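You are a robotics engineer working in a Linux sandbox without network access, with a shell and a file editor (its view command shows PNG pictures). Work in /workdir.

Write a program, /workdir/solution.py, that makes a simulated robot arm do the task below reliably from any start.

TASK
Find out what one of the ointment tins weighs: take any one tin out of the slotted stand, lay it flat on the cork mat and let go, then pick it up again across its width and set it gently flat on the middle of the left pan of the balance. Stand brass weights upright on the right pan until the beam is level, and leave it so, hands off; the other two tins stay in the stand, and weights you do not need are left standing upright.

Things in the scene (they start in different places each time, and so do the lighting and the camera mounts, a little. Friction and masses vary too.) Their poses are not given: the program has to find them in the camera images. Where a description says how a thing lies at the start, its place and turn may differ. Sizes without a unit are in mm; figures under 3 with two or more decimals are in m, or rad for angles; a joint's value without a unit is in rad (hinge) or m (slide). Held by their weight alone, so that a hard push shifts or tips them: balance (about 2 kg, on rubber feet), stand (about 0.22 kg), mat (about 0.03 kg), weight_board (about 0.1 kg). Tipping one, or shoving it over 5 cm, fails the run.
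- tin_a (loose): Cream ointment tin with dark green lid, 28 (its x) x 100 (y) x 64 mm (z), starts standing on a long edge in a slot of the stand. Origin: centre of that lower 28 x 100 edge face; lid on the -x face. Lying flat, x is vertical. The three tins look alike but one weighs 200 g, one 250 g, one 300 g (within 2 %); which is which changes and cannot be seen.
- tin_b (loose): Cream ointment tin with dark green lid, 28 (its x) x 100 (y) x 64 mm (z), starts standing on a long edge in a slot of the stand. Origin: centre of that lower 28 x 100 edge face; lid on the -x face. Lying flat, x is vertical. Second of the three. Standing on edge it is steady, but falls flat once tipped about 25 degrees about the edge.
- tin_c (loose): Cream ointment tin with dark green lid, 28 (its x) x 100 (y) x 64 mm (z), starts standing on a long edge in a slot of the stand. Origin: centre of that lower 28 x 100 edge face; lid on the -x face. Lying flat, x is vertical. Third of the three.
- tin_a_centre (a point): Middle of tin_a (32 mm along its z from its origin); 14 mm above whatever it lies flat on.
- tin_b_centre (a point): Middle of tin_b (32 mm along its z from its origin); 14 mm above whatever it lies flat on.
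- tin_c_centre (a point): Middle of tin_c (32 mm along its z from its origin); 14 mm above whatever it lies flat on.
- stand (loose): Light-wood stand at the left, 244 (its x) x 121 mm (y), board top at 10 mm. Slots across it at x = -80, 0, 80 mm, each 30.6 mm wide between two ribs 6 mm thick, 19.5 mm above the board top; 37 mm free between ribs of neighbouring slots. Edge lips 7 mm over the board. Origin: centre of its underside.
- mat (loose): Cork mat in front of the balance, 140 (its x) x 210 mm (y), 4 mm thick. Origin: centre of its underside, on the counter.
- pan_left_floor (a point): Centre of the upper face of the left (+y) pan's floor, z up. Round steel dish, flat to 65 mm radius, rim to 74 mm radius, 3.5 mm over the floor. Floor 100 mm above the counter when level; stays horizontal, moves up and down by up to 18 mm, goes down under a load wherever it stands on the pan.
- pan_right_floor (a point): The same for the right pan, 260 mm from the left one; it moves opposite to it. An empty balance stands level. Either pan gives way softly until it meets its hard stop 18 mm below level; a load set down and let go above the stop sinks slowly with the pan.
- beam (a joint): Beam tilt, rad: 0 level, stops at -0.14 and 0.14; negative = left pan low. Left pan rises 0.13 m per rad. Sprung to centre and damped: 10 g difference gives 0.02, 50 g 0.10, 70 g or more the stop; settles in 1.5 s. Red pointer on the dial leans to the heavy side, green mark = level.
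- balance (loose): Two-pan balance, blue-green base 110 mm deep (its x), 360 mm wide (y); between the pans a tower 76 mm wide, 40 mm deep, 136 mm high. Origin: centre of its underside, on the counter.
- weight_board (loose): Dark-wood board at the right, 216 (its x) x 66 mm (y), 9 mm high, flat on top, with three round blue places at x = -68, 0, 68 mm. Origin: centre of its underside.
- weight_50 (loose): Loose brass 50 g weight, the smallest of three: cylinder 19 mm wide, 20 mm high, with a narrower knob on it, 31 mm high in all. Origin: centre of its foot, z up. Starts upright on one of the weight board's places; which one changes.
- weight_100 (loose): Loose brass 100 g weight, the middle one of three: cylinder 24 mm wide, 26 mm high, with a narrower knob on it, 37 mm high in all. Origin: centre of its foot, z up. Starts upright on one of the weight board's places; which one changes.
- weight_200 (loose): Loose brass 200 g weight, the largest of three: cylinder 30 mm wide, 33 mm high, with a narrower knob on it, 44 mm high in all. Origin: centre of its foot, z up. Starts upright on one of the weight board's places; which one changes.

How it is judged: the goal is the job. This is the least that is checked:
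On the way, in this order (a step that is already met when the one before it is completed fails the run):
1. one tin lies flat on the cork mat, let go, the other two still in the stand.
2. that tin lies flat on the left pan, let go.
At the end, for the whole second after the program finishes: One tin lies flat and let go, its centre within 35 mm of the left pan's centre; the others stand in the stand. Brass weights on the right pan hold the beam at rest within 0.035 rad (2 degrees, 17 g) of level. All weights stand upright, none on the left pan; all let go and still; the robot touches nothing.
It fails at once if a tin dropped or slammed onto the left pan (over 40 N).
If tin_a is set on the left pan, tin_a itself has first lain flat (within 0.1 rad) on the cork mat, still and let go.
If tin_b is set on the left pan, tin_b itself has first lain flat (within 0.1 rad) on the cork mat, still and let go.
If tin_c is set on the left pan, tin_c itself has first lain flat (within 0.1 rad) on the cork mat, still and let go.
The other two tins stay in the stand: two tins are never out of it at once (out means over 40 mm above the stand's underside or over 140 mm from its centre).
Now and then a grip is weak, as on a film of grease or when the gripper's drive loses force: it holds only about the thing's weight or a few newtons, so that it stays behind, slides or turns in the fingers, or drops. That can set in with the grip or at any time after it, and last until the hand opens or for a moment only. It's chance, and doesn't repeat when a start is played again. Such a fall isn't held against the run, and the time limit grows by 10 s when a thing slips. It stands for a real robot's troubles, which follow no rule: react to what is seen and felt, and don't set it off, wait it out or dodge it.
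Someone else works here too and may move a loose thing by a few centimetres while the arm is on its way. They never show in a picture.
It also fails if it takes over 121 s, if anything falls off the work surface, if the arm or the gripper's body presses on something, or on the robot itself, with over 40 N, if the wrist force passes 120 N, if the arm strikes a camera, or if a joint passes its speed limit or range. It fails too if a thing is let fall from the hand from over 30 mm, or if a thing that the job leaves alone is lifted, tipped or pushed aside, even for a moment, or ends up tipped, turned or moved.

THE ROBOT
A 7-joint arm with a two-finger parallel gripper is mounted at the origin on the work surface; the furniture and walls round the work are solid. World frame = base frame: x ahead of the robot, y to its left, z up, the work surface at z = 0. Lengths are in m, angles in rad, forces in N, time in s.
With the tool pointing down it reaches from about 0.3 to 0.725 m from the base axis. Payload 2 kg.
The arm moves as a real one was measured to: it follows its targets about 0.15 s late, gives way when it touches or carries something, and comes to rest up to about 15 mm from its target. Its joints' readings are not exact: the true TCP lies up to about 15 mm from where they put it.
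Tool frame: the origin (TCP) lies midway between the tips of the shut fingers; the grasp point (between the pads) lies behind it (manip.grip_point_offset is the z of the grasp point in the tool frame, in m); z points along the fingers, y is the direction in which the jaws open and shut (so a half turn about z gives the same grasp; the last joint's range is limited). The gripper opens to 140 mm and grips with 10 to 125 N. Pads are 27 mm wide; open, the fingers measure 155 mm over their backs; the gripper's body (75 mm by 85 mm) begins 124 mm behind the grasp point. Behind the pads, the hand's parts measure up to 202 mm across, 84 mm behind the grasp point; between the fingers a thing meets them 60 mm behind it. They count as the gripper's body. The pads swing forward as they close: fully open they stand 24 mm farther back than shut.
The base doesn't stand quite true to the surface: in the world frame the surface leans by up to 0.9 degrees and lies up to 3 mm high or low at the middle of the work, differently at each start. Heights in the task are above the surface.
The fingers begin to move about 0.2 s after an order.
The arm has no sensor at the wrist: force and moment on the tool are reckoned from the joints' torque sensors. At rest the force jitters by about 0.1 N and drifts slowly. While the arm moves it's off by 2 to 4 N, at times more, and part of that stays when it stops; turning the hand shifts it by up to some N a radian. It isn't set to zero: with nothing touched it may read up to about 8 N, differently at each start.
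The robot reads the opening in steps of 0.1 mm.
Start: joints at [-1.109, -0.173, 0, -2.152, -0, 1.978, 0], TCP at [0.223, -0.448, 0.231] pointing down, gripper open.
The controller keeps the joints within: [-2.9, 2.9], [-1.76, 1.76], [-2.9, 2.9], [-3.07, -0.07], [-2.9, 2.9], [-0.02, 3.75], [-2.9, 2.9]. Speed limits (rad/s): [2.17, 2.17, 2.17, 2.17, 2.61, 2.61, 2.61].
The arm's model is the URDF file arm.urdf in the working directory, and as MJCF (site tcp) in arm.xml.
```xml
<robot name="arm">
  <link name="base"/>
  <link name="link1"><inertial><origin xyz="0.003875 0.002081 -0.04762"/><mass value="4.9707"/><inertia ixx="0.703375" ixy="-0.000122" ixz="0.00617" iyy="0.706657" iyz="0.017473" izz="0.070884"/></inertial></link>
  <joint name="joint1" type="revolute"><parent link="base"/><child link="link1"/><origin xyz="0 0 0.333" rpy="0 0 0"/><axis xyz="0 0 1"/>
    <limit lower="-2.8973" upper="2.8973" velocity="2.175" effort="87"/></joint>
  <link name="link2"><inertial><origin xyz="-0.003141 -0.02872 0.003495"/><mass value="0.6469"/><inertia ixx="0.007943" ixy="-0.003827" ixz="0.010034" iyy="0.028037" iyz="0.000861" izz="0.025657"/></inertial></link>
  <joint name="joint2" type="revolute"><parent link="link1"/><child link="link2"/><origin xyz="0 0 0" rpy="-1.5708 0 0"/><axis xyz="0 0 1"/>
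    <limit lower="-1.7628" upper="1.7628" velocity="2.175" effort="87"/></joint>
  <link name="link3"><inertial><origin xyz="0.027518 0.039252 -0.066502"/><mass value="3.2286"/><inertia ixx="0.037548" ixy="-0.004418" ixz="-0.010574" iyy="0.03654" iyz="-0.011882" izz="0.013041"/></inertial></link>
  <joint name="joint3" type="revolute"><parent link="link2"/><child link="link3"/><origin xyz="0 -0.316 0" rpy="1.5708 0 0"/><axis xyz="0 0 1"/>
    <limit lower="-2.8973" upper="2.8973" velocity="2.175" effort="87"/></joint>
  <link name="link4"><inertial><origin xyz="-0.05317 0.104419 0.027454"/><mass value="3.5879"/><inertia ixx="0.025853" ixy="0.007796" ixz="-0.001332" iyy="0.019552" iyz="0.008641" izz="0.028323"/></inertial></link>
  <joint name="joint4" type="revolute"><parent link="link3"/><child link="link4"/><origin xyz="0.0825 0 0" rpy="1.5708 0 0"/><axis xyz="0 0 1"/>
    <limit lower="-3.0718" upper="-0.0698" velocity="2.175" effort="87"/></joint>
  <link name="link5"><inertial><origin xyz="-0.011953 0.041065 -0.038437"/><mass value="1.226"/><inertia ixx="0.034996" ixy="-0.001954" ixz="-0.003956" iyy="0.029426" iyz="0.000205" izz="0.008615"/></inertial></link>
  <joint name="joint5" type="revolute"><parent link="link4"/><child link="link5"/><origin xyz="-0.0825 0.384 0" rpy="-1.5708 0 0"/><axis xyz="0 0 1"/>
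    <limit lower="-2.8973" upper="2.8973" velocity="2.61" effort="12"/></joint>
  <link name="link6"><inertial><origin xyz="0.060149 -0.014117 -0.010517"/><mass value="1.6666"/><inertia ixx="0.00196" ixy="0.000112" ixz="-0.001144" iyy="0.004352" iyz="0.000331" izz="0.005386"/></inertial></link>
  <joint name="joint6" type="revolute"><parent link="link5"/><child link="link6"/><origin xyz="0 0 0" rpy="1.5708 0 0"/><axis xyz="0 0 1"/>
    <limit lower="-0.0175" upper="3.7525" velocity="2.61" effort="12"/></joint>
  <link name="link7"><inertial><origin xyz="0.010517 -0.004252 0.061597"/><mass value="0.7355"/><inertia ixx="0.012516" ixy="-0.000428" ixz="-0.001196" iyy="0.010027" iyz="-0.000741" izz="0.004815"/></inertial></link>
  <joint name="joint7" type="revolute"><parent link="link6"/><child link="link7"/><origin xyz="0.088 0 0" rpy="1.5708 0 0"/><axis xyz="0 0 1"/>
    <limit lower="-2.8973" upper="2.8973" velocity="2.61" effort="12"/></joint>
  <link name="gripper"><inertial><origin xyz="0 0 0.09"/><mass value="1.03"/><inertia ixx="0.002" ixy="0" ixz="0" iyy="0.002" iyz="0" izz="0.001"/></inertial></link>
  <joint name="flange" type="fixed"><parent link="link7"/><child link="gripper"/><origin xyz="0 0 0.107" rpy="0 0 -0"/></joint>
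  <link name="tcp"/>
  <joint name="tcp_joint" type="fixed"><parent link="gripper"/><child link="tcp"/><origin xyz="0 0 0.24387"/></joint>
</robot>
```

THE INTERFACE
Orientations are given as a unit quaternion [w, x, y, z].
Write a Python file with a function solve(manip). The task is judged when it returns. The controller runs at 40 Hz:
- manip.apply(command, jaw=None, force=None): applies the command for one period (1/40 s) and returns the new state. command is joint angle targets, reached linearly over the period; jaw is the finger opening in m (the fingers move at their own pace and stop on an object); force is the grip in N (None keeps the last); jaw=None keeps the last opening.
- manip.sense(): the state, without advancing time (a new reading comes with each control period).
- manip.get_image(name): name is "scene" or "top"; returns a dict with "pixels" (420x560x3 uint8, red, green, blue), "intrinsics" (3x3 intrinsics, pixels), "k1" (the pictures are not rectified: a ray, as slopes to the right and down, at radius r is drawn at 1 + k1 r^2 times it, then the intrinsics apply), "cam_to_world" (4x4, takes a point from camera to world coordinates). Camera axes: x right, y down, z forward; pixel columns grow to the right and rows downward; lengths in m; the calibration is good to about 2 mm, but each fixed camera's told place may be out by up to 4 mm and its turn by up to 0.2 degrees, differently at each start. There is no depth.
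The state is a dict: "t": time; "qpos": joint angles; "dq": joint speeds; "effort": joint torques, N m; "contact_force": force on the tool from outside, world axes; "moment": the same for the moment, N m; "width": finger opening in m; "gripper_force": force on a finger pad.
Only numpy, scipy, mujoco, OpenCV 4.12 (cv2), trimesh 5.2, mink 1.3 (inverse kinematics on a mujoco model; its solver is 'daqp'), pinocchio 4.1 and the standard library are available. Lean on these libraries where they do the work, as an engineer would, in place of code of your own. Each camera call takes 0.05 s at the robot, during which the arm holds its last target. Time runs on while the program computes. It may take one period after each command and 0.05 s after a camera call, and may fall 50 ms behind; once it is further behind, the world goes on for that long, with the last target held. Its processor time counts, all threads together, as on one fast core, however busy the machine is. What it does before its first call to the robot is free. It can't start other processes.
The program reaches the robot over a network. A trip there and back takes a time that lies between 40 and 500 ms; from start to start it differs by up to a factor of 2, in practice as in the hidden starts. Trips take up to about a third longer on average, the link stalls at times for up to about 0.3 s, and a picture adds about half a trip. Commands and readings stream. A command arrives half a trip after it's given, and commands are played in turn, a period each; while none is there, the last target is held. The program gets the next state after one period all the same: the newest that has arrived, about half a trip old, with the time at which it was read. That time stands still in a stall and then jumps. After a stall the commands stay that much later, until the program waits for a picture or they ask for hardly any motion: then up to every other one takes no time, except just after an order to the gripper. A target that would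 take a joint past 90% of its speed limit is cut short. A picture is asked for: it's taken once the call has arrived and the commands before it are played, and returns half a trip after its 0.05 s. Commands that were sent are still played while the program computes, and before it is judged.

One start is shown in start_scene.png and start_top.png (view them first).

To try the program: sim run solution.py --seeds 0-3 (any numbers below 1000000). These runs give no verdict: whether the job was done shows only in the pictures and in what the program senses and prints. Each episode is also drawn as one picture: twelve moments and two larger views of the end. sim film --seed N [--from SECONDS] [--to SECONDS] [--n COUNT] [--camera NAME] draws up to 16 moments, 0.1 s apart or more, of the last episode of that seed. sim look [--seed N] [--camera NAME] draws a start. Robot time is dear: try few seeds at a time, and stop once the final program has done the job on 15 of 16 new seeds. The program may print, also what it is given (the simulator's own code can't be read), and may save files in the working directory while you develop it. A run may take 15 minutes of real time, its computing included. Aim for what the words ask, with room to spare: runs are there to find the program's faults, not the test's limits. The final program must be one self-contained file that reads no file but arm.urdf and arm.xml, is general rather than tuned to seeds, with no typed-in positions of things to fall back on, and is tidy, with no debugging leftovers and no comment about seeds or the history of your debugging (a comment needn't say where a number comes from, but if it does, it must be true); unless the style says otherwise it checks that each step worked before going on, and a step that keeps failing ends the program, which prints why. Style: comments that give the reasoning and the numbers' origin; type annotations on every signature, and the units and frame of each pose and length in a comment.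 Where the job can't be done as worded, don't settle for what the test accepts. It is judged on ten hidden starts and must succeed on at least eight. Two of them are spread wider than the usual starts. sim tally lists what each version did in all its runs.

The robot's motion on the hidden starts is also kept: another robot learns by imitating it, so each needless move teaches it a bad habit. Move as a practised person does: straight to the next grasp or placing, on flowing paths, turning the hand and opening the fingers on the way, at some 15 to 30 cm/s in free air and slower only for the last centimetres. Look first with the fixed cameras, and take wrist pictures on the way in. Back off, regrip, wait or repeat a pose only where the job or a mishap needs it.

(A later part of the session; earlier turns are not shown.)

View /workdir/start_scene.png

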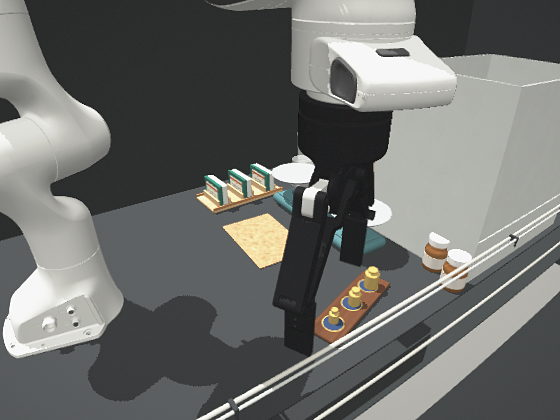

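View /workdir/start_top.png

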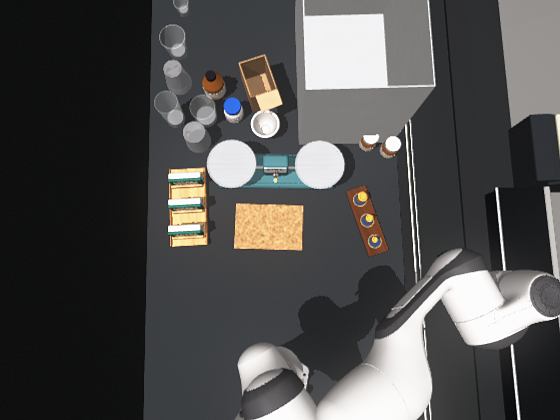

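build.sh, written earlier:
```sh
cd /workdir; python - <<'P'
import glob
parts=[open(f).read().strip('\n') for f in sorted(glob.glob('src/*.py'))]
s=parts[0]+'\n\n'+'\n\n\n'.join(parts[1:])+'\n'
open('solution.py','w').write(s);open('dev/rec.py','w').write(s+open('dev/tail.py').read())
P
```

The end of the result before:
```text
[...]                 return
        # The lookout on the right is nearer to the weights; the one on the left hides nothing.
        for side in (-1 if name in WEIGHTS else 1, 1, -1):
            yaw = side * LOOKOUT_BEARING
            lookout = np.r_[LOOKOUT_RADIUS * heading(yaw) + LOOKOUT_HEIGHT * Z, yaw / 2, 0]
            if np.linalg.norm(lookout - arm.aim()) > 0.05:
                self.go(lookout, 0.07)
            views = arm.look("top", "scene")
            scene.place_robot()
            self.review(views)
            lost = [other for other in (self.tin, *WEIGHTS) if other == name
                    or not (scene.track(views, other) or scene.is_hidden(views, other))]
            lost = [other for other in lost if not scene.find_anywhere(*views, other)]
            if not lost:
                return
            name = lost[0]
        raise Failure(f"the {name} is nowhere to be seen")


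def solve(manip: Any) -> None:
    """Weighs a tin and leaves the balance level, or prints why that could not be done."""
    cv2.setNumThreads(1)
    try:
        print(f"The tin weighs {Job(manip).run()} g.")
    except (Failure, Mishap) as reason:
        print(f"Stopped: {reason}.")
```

```bash
cd /workdir; sed -n 280,403p src/50_scene.py; sed -n 1,10p src/60_planner.py
```

```bash
cd /workdir; python - <<'E'
s=open('dev/mock.py').read()
s=s.replace("def pw(s,goal,pts,rise,sink):\n    t=time.process_time();w=_pw(s,goal,pts,rise,sink)","def pw(s,goal,op,held,rise,sink):\n    pts=body_points(op,held);t=time.process_time();w=_pw(s,goal,op,held,rise,sink)")
open('dev/mock.py','w').write(s)
E
sh dev/build.sh; python dev/mock.py 1.6 0 12; cat dev/inject.py dev/tail.py dev/sheet.py
```

```text
        tried = [attempt(last, self.beam)]
        if tried[0][0] < WELL_SEEN:
            tried += [attempt(last, beam) for beam in beams]
        if max(score for score, _, _ in tried) < CLEARLY_SEEN:
            turned = [slid(last, yaw * DEG * Z) for yaw in (0, -5, 5, -10, 10)]
            tried += [attempt(frame, beam) for beam in beams for frame in self.proposals(
                views[0], balance_shape(beam), turned, MOVE_REACH, others, 1)]
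        score, frame, beam = max(tried, key=lambda item: item[0])
        if score >= SEEN:
            self.put_balance(frame, float(beam))
        return score >= SEEN

    def is_hidden(self, views: Sequence[View], name: str) -> bool:
        """Whether too little of a thing's last place is in view to say if it is there."""
        shape, others = SHAPES[name].at(self.poses[name]), self.screens(name)
        return all(outline(view, view.camera(self.arm.calibration), shape, others).share
                   < 1.2 * IN_VIEW for view in views)

    def survey(self, top: View, scene: View) -> None:
        """Finds everything from scratch in the first pictures."""
        self.place_robot()
        # The search spans the arm's reach; the furniture faces the robot, give or take 36 deg.
        turned = [pose(LEAN_PIVOT, turn(yaw * DEG * Z)) for yaw in range(-36, 37, 6)]
        for name in FURNITURE:
            shape = balance_shape(0) if name == "balance" else SHAPES[name]
            frames = self.proposals(top, shape, turned, WORK_REACH, None, 3)
            result, frame = self.best_pose([top], name, shape, frames, self.screens())
            if result.score < FAINTLY_SEEN:
                raise Failure(f"the {name} is not to be seen")
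            if name == "balance":
                self.put_balance(frame, 0.0)
            else:
                self.put(name, frame)
        self.align_cameras([top, scene], "mat")
        self.align_cameras([top, scene], "board")
        self.find_tins(top, scene)
        self.align_cameras([top, scene], TINS[0])
        self.find_weights(top, scene)
        self.sight_hand([scene], search=22)  # 15 mm, so near to the camera

    def find_tins(self, top: View, scene: View) -> None:
        """Finds the tin in each slot, with its lid to either side."""
        for name, slot in zip(TINS, SLOTS):
            seat = self.poses["stand"] @ pose((slot, 0, SUPPORTS["stand"][2] + TIN_HALF[2]))
            others = self.screens()
            frames = [frame for way in (seat, slid(seat, np.pi * Z))
                      for frame in self.proposals(top, TIN, [way], 0.012, others, 1)]
            result, frame = self.best_pose([top, scene], name, TIN, frames, others)
            if result.score < FAINTLY_SEEN:
                raise Failure(f"the {name} is not to be seen in the stand")
            self.put(name, frame)

    def find_weights(self, top: View, scene: View) -> None:
        """Tries each weight on each place and keeps the order that fits best."""
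        others, found = self.screens(), {}
        for index, place in enumerate(PLACES):
            seat = self.poses["board"] @ pose((place, 0, SUPPORTS["board"][2]))
            for name in WEIGHTS:
                frames = self.proposals(top, SHAPES[name], [seat], 0.015, others, 1)
                found[name, index] = self.best_pose([top, scene], name, SHAPES[name], frames,
                                                    others)
        order = max(itertools.permutations(WEIGHTS), key=lambda names: sum(
            found[name, index][0].score for index, name in enumerate(names)))
        for index, name in enumerate(order):
            result, frame = found[name, index]
            if result.score < FAINTLY_SEEN:
                raise Failure(f"the {name} is not to be seen on the board")
            self.put(name, frame)

    def find_anywhere(self, top: View, scene: View, name: str) -> bool:
        """Looks all over the work for a tin or weight that fell, however it came to rest.
        The side camera looks only near its likeliest place, but can see under the pans."""
        shape, others, views = SHAPES[name], self.screens(name), [top, scene]
        near = self.poses[name][:3, 3] * (1, 1, 0)
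        for view, middle, reach in ((top, LEAN_PIVOT, WORK_REACH), (scene, near, 0.15)):
            ways = [shifted(way, middle) for way in resting_poses(name)]
            frames = [frame for rough in self.proposals(view, shape, ways, reach, None, 24)
                      for frame in self.seatings(view, name, rough) if self.has_room(name, frame)]
            result, frame = self.best_pose(views, name, shape, frames, others)
            if 0 < result.score < WELL_SEEN:
                result, frame = self.loosen(views, name, result, frame, others)
            if result.score >= (SEEN + CLEARLY_SEEN) / 2:
                self.poses[name] = frame
                return True
        return False

    def loosen(self, views: Sequence[View], name: str, level: Fit, frame: Array,
               others: Shape) -> tuple[Fit, Array]:
        """A fallen thing may lean on something. Fits it again from its level pose (m, table
        frame) with all six degrees of freedom, and keeps that if it is clearly better."""
        calibration = self.arm.calibration
        free = fit(views, lambda values: (calibration, SHAPES[name].at(nudged(frame, values))),
                   np.zeros(6), np.diag([0.008] * 3 + [0.25] * 3) ** 2, others, search=4)
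        if free.score > level.score + 0.1:
            return free, nudged(frame, free.values)
        return level, frame

    def track_held(self, views: Sequence[View], name: str, grip: Array) -> Array:
        """Pose (m, tool frame) of the thing in the hand, which may have slid between the
        pads or turned about the jaw line since it was at grip; grip itself if it is hidden."""
        calibration, tool = self.arm.calibration, self.arm.tool(self.arm.state["qpos"])
        others = self.screens()

        def slipped(values: Array) -> Array:
            return nudged(grip, np.array([values[0], 0, values[1], 0, values[2], 0]))

        def attempt(drop: float, angle: float, search: int, play: float) -> tuple[float, Array]:
            def model(values: Array) -> tuple[Array, Shape]:
                return calibration, SHAPES[name].at(tool @ slipped(values))

            result = fit(views, model, np.array([0, drop, angle]),
                         np.diag([0.003, 0.003, play]) ** 2, others, search)
            return result.score * (result.share >= IN_VIEW), result.values

        # One picture hardly shows a small turn, and a firm grip allows none.
        score, values = attempt(0, 0, 0, 0.01)
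        # A weight lies along the pads, so it can slide but hardly turn; a tin can do both.
        if score < 0.6:
            ways = ([(drop, 0, 0, 0.01) for drop in (0.008, 0.016, 0.024)] if name in WEIGHTS
                    else [(0, angle * DEG, 8, 0.1) for angle in range(-90, 91, 15)])
            best = max((attempt(*way) for way in ways), key=lambda item: item[0])
            if best[0] > max(score + 0.1, CLEARLY_SEEN):
                score, values = best
        return slipped(values) if score >= SEEN else grip
# ======================================================================================
# Planning: grasps, places and the ways between them
# ======================================================================================

# Clearances (m). From afar a wide berth is wanted, as someone may move things meanwhile;
# after the last look a small one will do. The least is about the calibrated hand's error.
WIDE_ROOM, FAIR_ROOM, CLOSE_ROOM, LEAST_ROOM = 0.030, 0.018, 0.010, 0.003
ROOM_COST = 6.0  # m of detour that a metre of lacking clearance is worth
FINGER_ROOM, RELEASE_ROOM = 0.015, 0.010  # m between each pad and the thing, coming and going
TIP_ROOM = 0.007  # m between the fingertips and what the thing stands on
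```

```text
0 300 far t34 q4 -2.65 wr 0.30 gap8 cpu120 7/30^0 -98/-60^75 -8/0^10 -8/-0^52 -15/0^69 -90/-0^3 -90/0^0 -90/-0^3
1 300 mid t32 q4 -2.70 wr 0.30 gap9 cpu73 -9/30^0 -69/-60^33 21/0^10 21/-0^10 15/0^94 -30/-0^6 -90/0^0 -135/0^39
2 300 nea t33 q4 -2.96 wr 0.22 gap9 cpu60 3/30^0 -102/-60^75 -12/0^10 -12/-0^27 -60/0^69 -60/-0^6 -60/0^0 -60/-0^3
3 300 nea t33 q4 -2.80 wr 0.28 gap13 cpu90 -7/30^0 -82/-60^75 8/0^10 8/-0^27 15/0^69 -30/-0^6 -30/0^0 -30/-0^6
4 250 nea t33 q4 -2.71 wr 0.29 gap7 cpu82 2/30^0 -73/-60^75 17/0^10 17/-0^27 15/0^69 -15/-0^6 -15/0^0 -45/-0^6
5 250 mid t33 q4 -2.86 wr 0.26 gap6 cpu88 10/30^0 -65/-60^33 25/0^10 25/-0^5 45/0^119 135/-0^4 120/0^0 120/-0^3
6 300 mid t33 q4 -2.76 wr 0.30 gap7 cpu60 -7/30^0 -52/-60^35 38/0^10 38/-0^4 45/0^69 -30/-0^3 -30/0^0 -75/-0^3
7 300 nea t33 q4 -2.69 wr 0.30 gap8 cpu63 -1/30^0 -76/-60^33 14/0^10 14/-0^7 -45/0^69 -45/-0^3 -60/0^0 -60/0^3
8 250 mid t33 q4 -2.73 wr 0.29 gap9 cpu72 -0/30^0 -90/-60^75 -0/0^10 -0/-0^27 -75/0^69 -75/0^3 -75/0^0 -45/-0^3
9 300 nea t33 q4 -2.85 wr 0.26 gap10 cpu119 5/30^0 65/-60^33 -25/0^10 -25/-0^10 -60/0^119 -90/0^8 -90/0^0 -90/-0^39
10 250 mid t33 q4 -2.70 wr 0.30 gap5 cpu161 1/30^0 -104/-60^125 -14/0^10 -14/-0^52 -15/0^43 -30/-0^6 -30/0^0 -105/-0^3
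11 200 nea t25 q4 -2.81 wr 0.26 gap15 cpu65 2/30^0 -73/-60^75 17/0^10 17/-0^7 15/0^69 -15/-0^6

# ---------------- dev: provoke one drop per entry (kind, nth pick of that kind, metres of travel)
_ap=_Rec.apply; _J={'n':{}, 'left':0,'arm':None}
_pick=Job.pick
def _pick2(s,name):
    r=_pick(s,name);k='w' if name in WEIGHTS else 't';_J['n'][k]=_J['n'].get(k,0)+1
    _J['arm']=next(((d,s.arm.tool(s.arm.joints)[:3,3],s.arm.state['width']) for kk,n,d in INJECT if kk==k and n==_J['n'][k]),None);return r
Job.pick=_pick2
def _ap2(s,c,jaw=None,force=None):
    a=_CUR['arm']
    if _J['arm'] and np.linalg.norm(a.tool(a.joints)[:3,3]-_J['arm'][1])>_J['arm'][0]: _J['left']=14;_J['w']=_J['arm'][2]+.008;_J['arm']=None;print('inject',round(a.state['t'],1))
    if _J['left']: _J['left']-=1;jaw=_J['w'] if _J['left'] else 0.0
    return _ap(s,c,jaw,force)
_Rec.apply=_ap2

# ---------------- dev recorder
import pickle as _pk, time as _tm, traceback as _tb, copy as _cp
_solve=solve; _EV=[]; _CUR={}; _FITS=[]
class _Rec:
    def __init__(s,m): s.m=m;s.log=[];s.pics=[];s.grip_point_offset=m.grip_point_offset
    def sense(s): return s.m.sense()
    def apply(s,c,jaw=None,force=None):
        st=s.m.apply(c,jaw=jaw,force=force);a=_CUR.get('arm');s.log.append((np.array(c),a.joints.copy(),a.opening,st));return st
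    def get_image(s,n):
        im=s.m.get_image(n);s.pics.append(dict(name=n,im=im,i=len(s.log),st=s.m.sense()));return im
_fit=fit
def fit(*a,**k):
    r=_fit(*a,**k);_FITS.append(round(r.score,2));return r
def _wrap(cls,name,show):
    f=getattr(cls,name)
    def g(self,*a,**k):
        if cls is Scene: _CUR['scene']=self
        n0=len(_FITS);t0=_tm.process_time();sc=_CUR.get('scene');pre=None if sc is None else dict(poses=dict(sc.poses),cal=sc.arm.calibration.copy(),cov=sc.covariance.copy(),beam=sc.beam,robot=vars(sc.robot))
        r=f(self,*a,**k);sc=_CUR['scene']
        _EV.append(dict(f=name,t=_CUR['arm'].state['t'],i=len(_CUR['rec'].log),pic=len(_CUR['rec'].pics),txt=show(self,r,pre,*a,**k),fits=_FITS[n0:],cpu=_tm.process_time()-t0,poses=dict(sc.poses),cal=sc.arm.calibration.copy(),beam=sc.beam,pre=pre,st=sc.arm.state,r=r if isinstance(r,np.ndarray) else None))
        return r
    setattr(cls,name,g)
_ai=Arm.__init__
def _ai2(s,*a,**k): _CUR['arm']=s;_ai(s,*a,**k)
Arm.__init__=_ai2
_mm=lambda v:np.round(np.asarray(v)*1000,1).tolist()
_wrap(Scene,'survey',lambda s,r,p,*a:'')
_wrap(Scene,'sight_hand',lambda s,r,p,*a,**k:'d=%s'%_mm(s.arm.tool(s.arm.state['qpos'])[:3,3]-s.arm.tool(s.arm.state['qpos'],p['cal'])[:3,3]))
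_wrap(Scene,'track',lambda s,r,p,v,n,*a:'%s %s d=%s beam %.3f'%(n,r,_mm(s.poses[n][:3,3]-p['poses'][n][:3,3]),s.beam))
_wrap(Scene,'find_anywhere',lambda s,r,p,*a:'%s %s %s'%(a[2],r,np.round(s.poses.get(a[2],np.eye(4))[:3],3).tolist()))
_wrap(Scene,'track_held',lambda s,r,p,v,n,g:'%s %s'%(n,None if r is None else _mm(step_between(g,r))))
_op=lambda r:None if r is None else 'cost %.3f %s yaw %.0f tilt %.0f'%(r.cost,_mm(r.aim[:3]),r.aim[3]/DEG,r.aim[4]/DEG)
_wrap(Planner,'plan_grasp',lambda s,r,p,n,*a:'%s %s'%(n,_op(r)))
_wrap(Planner,'plan_place',lambda s,r,p,*a:'%s %s %s'%(a[0],a[-2],_op(r)))
_wrap(Planner,'plan_way',lambda s,r,p,*a:'top %.3f'%r[:,2].max())
_er=lambda s:'err %s'%_mm(step_between(s.tool(s.joints),s.tool(s.state['qpos'])))
_wrap(Arm,'look',lambda s,r,p,*a:'%s %s w=%.1f gf=%.1f'%(a,_er(s),s.state['width']*1e3,s.state['gripper_force']))
_wrap(Arm,'await_grip',lambda s,r,p,*a:'w=%.1f gf=%.1f %s'%(r*1e3,s.state['gripper_force'],_er(s)))
_wrap(Job,'open_fingers',lambda s,r,p,*a:_er(s.arm))
def solve(manip):
    rec=_CUR['rec']=_Rec(manip)
    try: _solve(rec)
    except Exception: print(_tb.format_exc())
    name='data/r_%d.pkl'%(_tm.time()*1000%1e9);print(name)
    _pk.dump((rec.log,rec.pics,_EV),open(name,'wb'))
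import cv2,sys,glob,numpy as np,re
v=max(int(re.search(r'film_(\d+)_',f).group(1)) for f in glob.glob('pics/film_*_*.png') if re.match(r'pics/film_\d+_\d+.png',f))
T=[]
for s in sys.argv[1:]:
    f=max(glob.glob(f'pics/film_*_{s}.png'),key=lambda f:int(f.split('_')[1]) if f.split('_')[1].isdigit() else -1);im=cv2.imread(f);im=np.hstack([im[790:980,140:450],im[800:1050,780:1130][:,:][::1][15:205+0,:]]) if 0 else np.hstack([im[775:1025,140:450],im[800:1050,780:1130]])
    im=(255*(im/255.)**.7).astype(np.uint8);cv2.putText(im,s,(5,20),0,.7,(0,255,255),2);T.append(cv2.resize(im,None,fx=1.4,fy=1.4,interpolation=cv2.INTER_CUBIC))
if len(T)%2:T.append(0*T[0])
cv2.imwrite('pics/sheet.png',np.vstack([np.hstack(T[i:i+2]) for i in range(0,len(T),2)]))
```

```bash
cd /workdir; sim run dev/injA.py --seeds 7; sim run dev/injB.py --seeds 9
```

```text
seed 7: ran (81.28 s, 4.96 s of it while the program computed)
  peaks (forces smoothed over 0.04 s; joint_speed as a share of its limit): {'wrist_N': 13.85, 'joint_speed': 0.66}
  printed:
    inject 9.6
    far tin: it slipped out of the fingers
    inject 40.4
    200 g weight: it slipped out of the fingers
    The tin weighs 250 g.
    data/r_221736046.pkl
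seed 7 drawn, picture: /workdir/pics/film_22_7.png
1 run
seed 9: ran (78.37 s, 3.82 s of it while the program computed)
  peaks (forces smoothed over 0.04 s; joint_speed as a share of its limit): {'wrist_N': 12.15, 'joint_speed': 0.66}; upsets: ['balance was moved 22 mm at 14.1 s']
  printed:
    inject 18.9
    middle tin: it slipped out of the fingers
    inject 40.5
    200 g weight: it slipped out of the fingers
    The tin weighs 250 g.
    data/r_221851812.pkl
seed 9 drawn, picture: /workdir/pics/film_23_9.png
1 run
```

View /workdir/pics/film_22_7.png

View /workdir/pics/film_23_9.png

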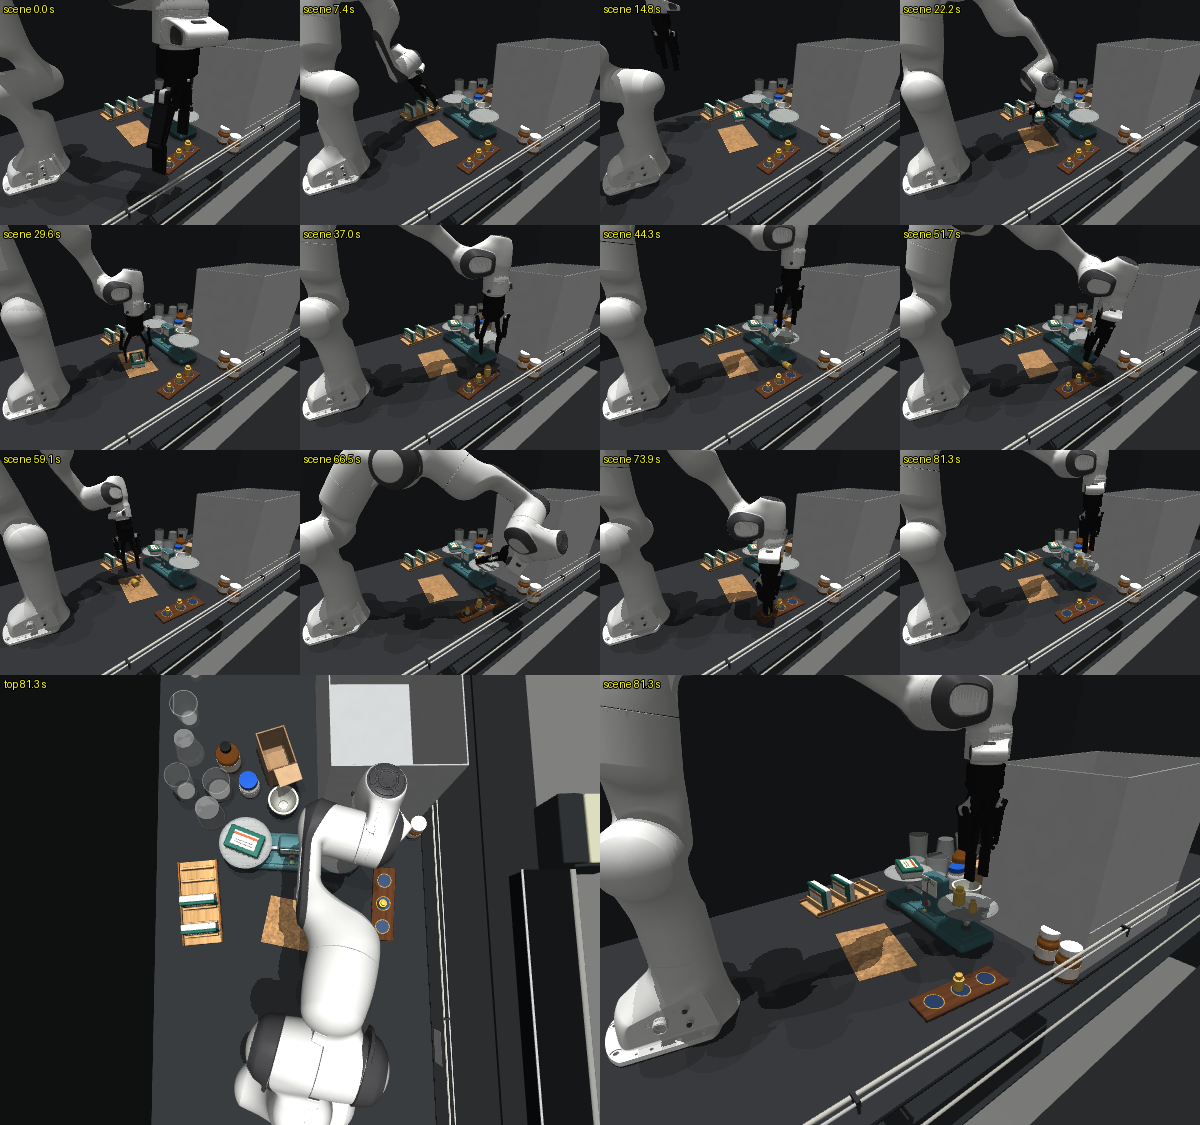

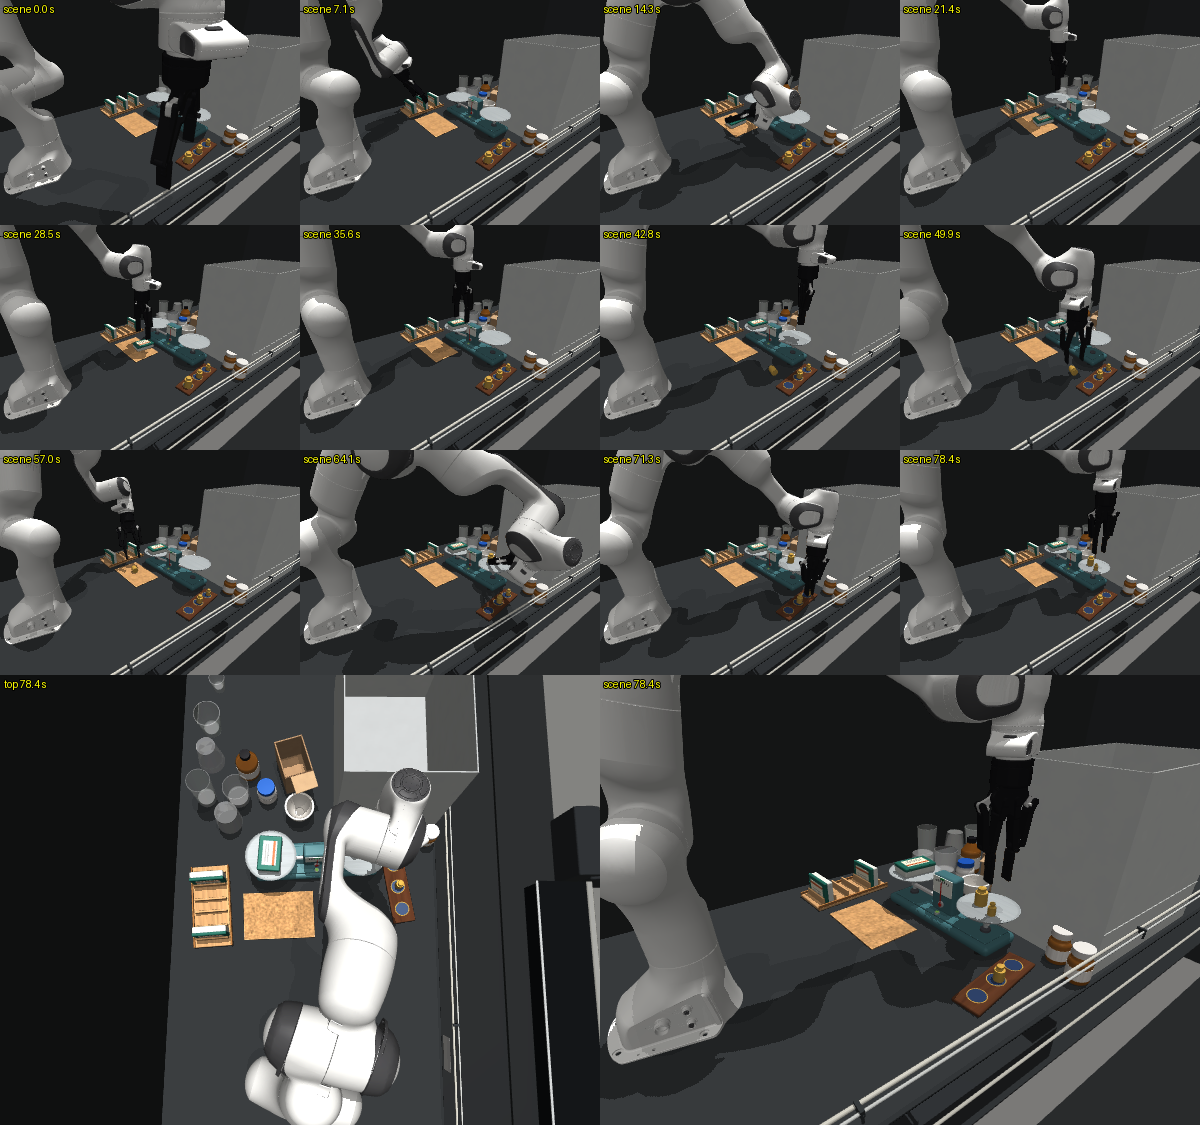

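```bash
cd /workdir; cat > dev/t8.py <<'E'
exec(open('/workdir/dev/lib.py').read())
import pickle,glob
T=[]
for f in sorted(glob.glob('data/r_*.pkl'))[-8:]:
    log,pics,ev=pickle.load(open(f,'rb'))
    v=View('top',pics[0]['im']);cam=v.camera(ev[-1]['cal'])
    xs,ys=np.meshgrid(np.arange(.85,.45,-.001),np.arange(.45,-.45,-.001),indexing='ij')
    px=v.project(cam,np.c_[xs.ravel(),ys.ravel(),np.full(xs.size,.05)]).reshape(*xs.shape,2).astype(np.float32)
    im=cv2.remap(v.pixels.astype(np.uint8),px,None,cv2.INTER_CUBIC)[...,::-1].copy()
    for x in (.6,.7,.8): cv2.line(im,(0,int((.85-x)*1e3)),(900,int((.85-x)*1e3)),(0,255,0),1)
    for y in (-.4,-.3,0,.2): cv2.line(im,(int((.45-y)*1e3),0),(int((.45-y)*1e3),400),(0,255,0),1)
    T.append(cv2.resize(im,None,fx=.75,fy=.75))
cv2.imwrite('pics/a.png',np.vstack([np.hstack(T[i:i+2]) for i in range(0,8,2)]))
E
python dev/t8.py
```

View /workdir/pics/a.png

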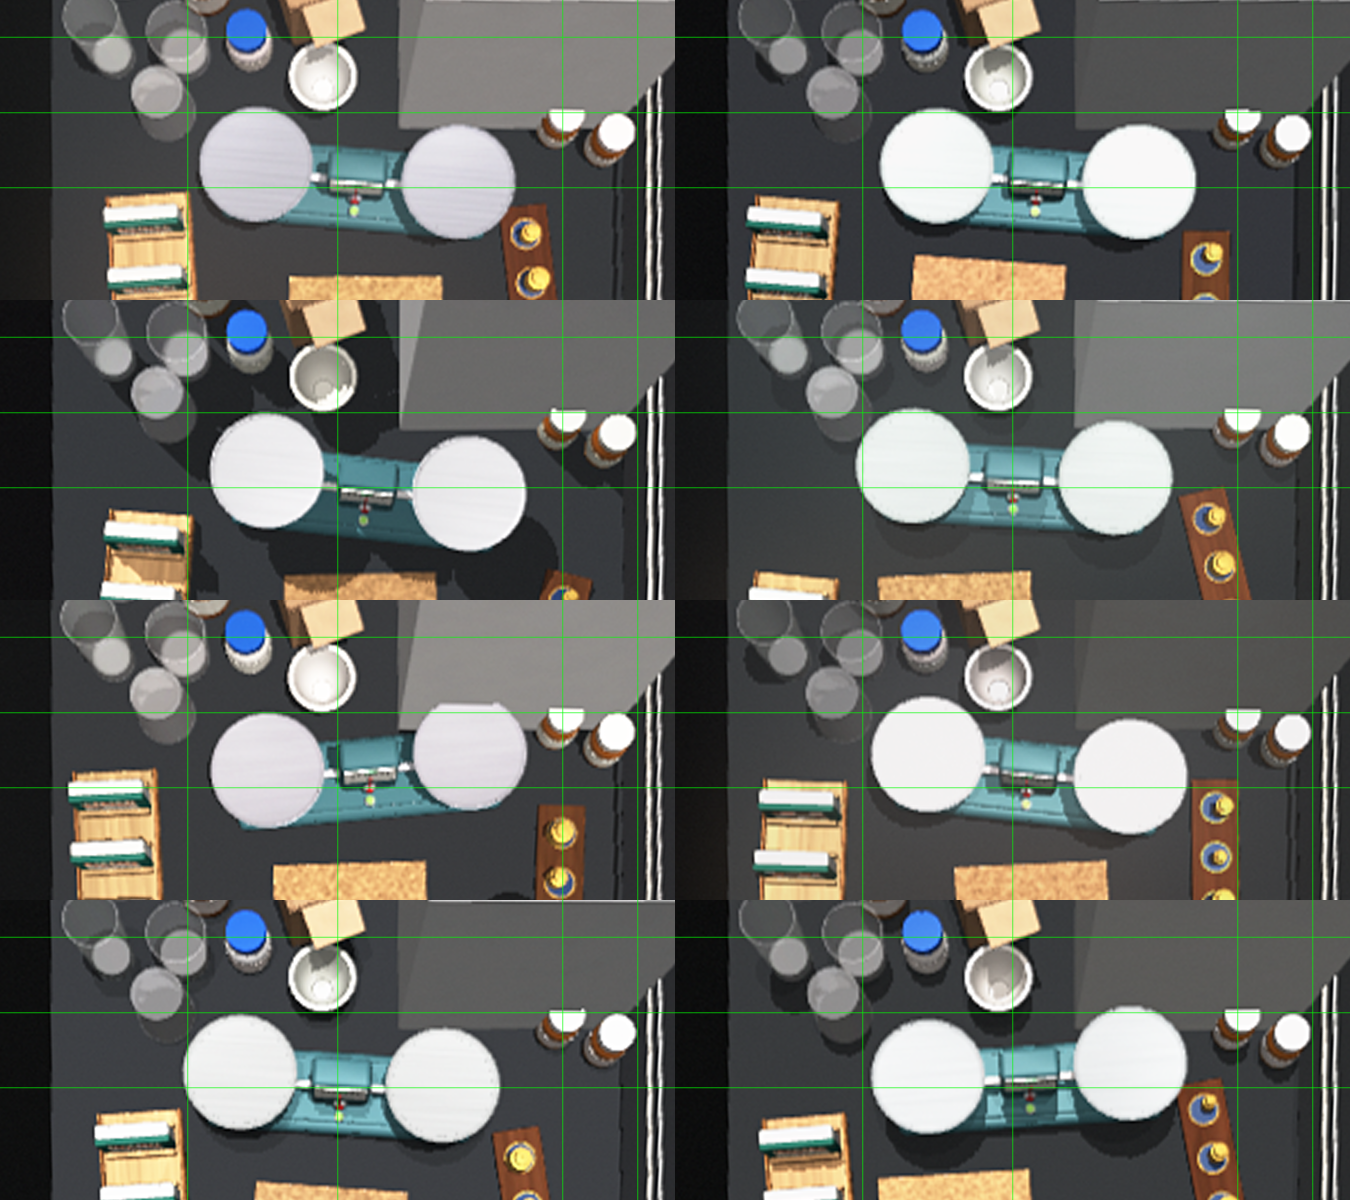

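```bash
cd /workdir; python -m pyflakes solution.py 2>&1 | head; md5sum solution.py; sim run solution.py --seeds 100-103; python dev/sheet.py 100 101 102 103
```

View /workdir/pics/sheet.png

```text
39be91ca34f8570b70494f626264c79d  solution.py
seed 100: ran (47.11 s, 3.12 s of it while the program computed)
  peaks (forces smoothed over 0.04 s; joint_speed as a share of its limit): {'wrist_N': 11.23, 'joint_speed': 0.66}
  printed:
    The tin weighs 300 g.
seed 101: ran (49.83 s, 3.63 s of it while the program computed)
  peaks (forces smoothed over 0.04 s; joint_speed as a share of its limit): {'wrist_N': 11.68, 'joint_speed': 0.65}
  printed:
    near tin: it slipped out of the fingers
    The tin weighs 250 g.
seed 102: ran (46.32 s, 3.12 s of it while the program computed)
  peaks (forces smoothed over 0.04 s; joint_speed as a share of its limit): {'wrist_N': 12.03, 'joint_speed': 0.67}; upsets: ['balance was moved 26 mm at 4.7 s']
  printed:
    The tin weighs 250 g.
seed 103: ran (44.44 s, 3.09 s of it while the program computed)
  peaks (forces smoothed over 0.04 s; joint_speed as a share of its limit): {'wrist_N': 12.12, 'joint_speed': 0.66}; upsets: ['balance was moved 18 mm at 4.7 s']
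  printed:
    The tin weighs 250 g.
seed 100 drawn, picture: /workdir/pics/film_27_100.png
seed 101 drawn, picture: /workdir/pics/film_27_101.png
seed 102 drawn, picture: /workdir/pics/film_27_102.png
seed 103 drawn, picture: /workdir/pics/film_27_103.png
4 run
```

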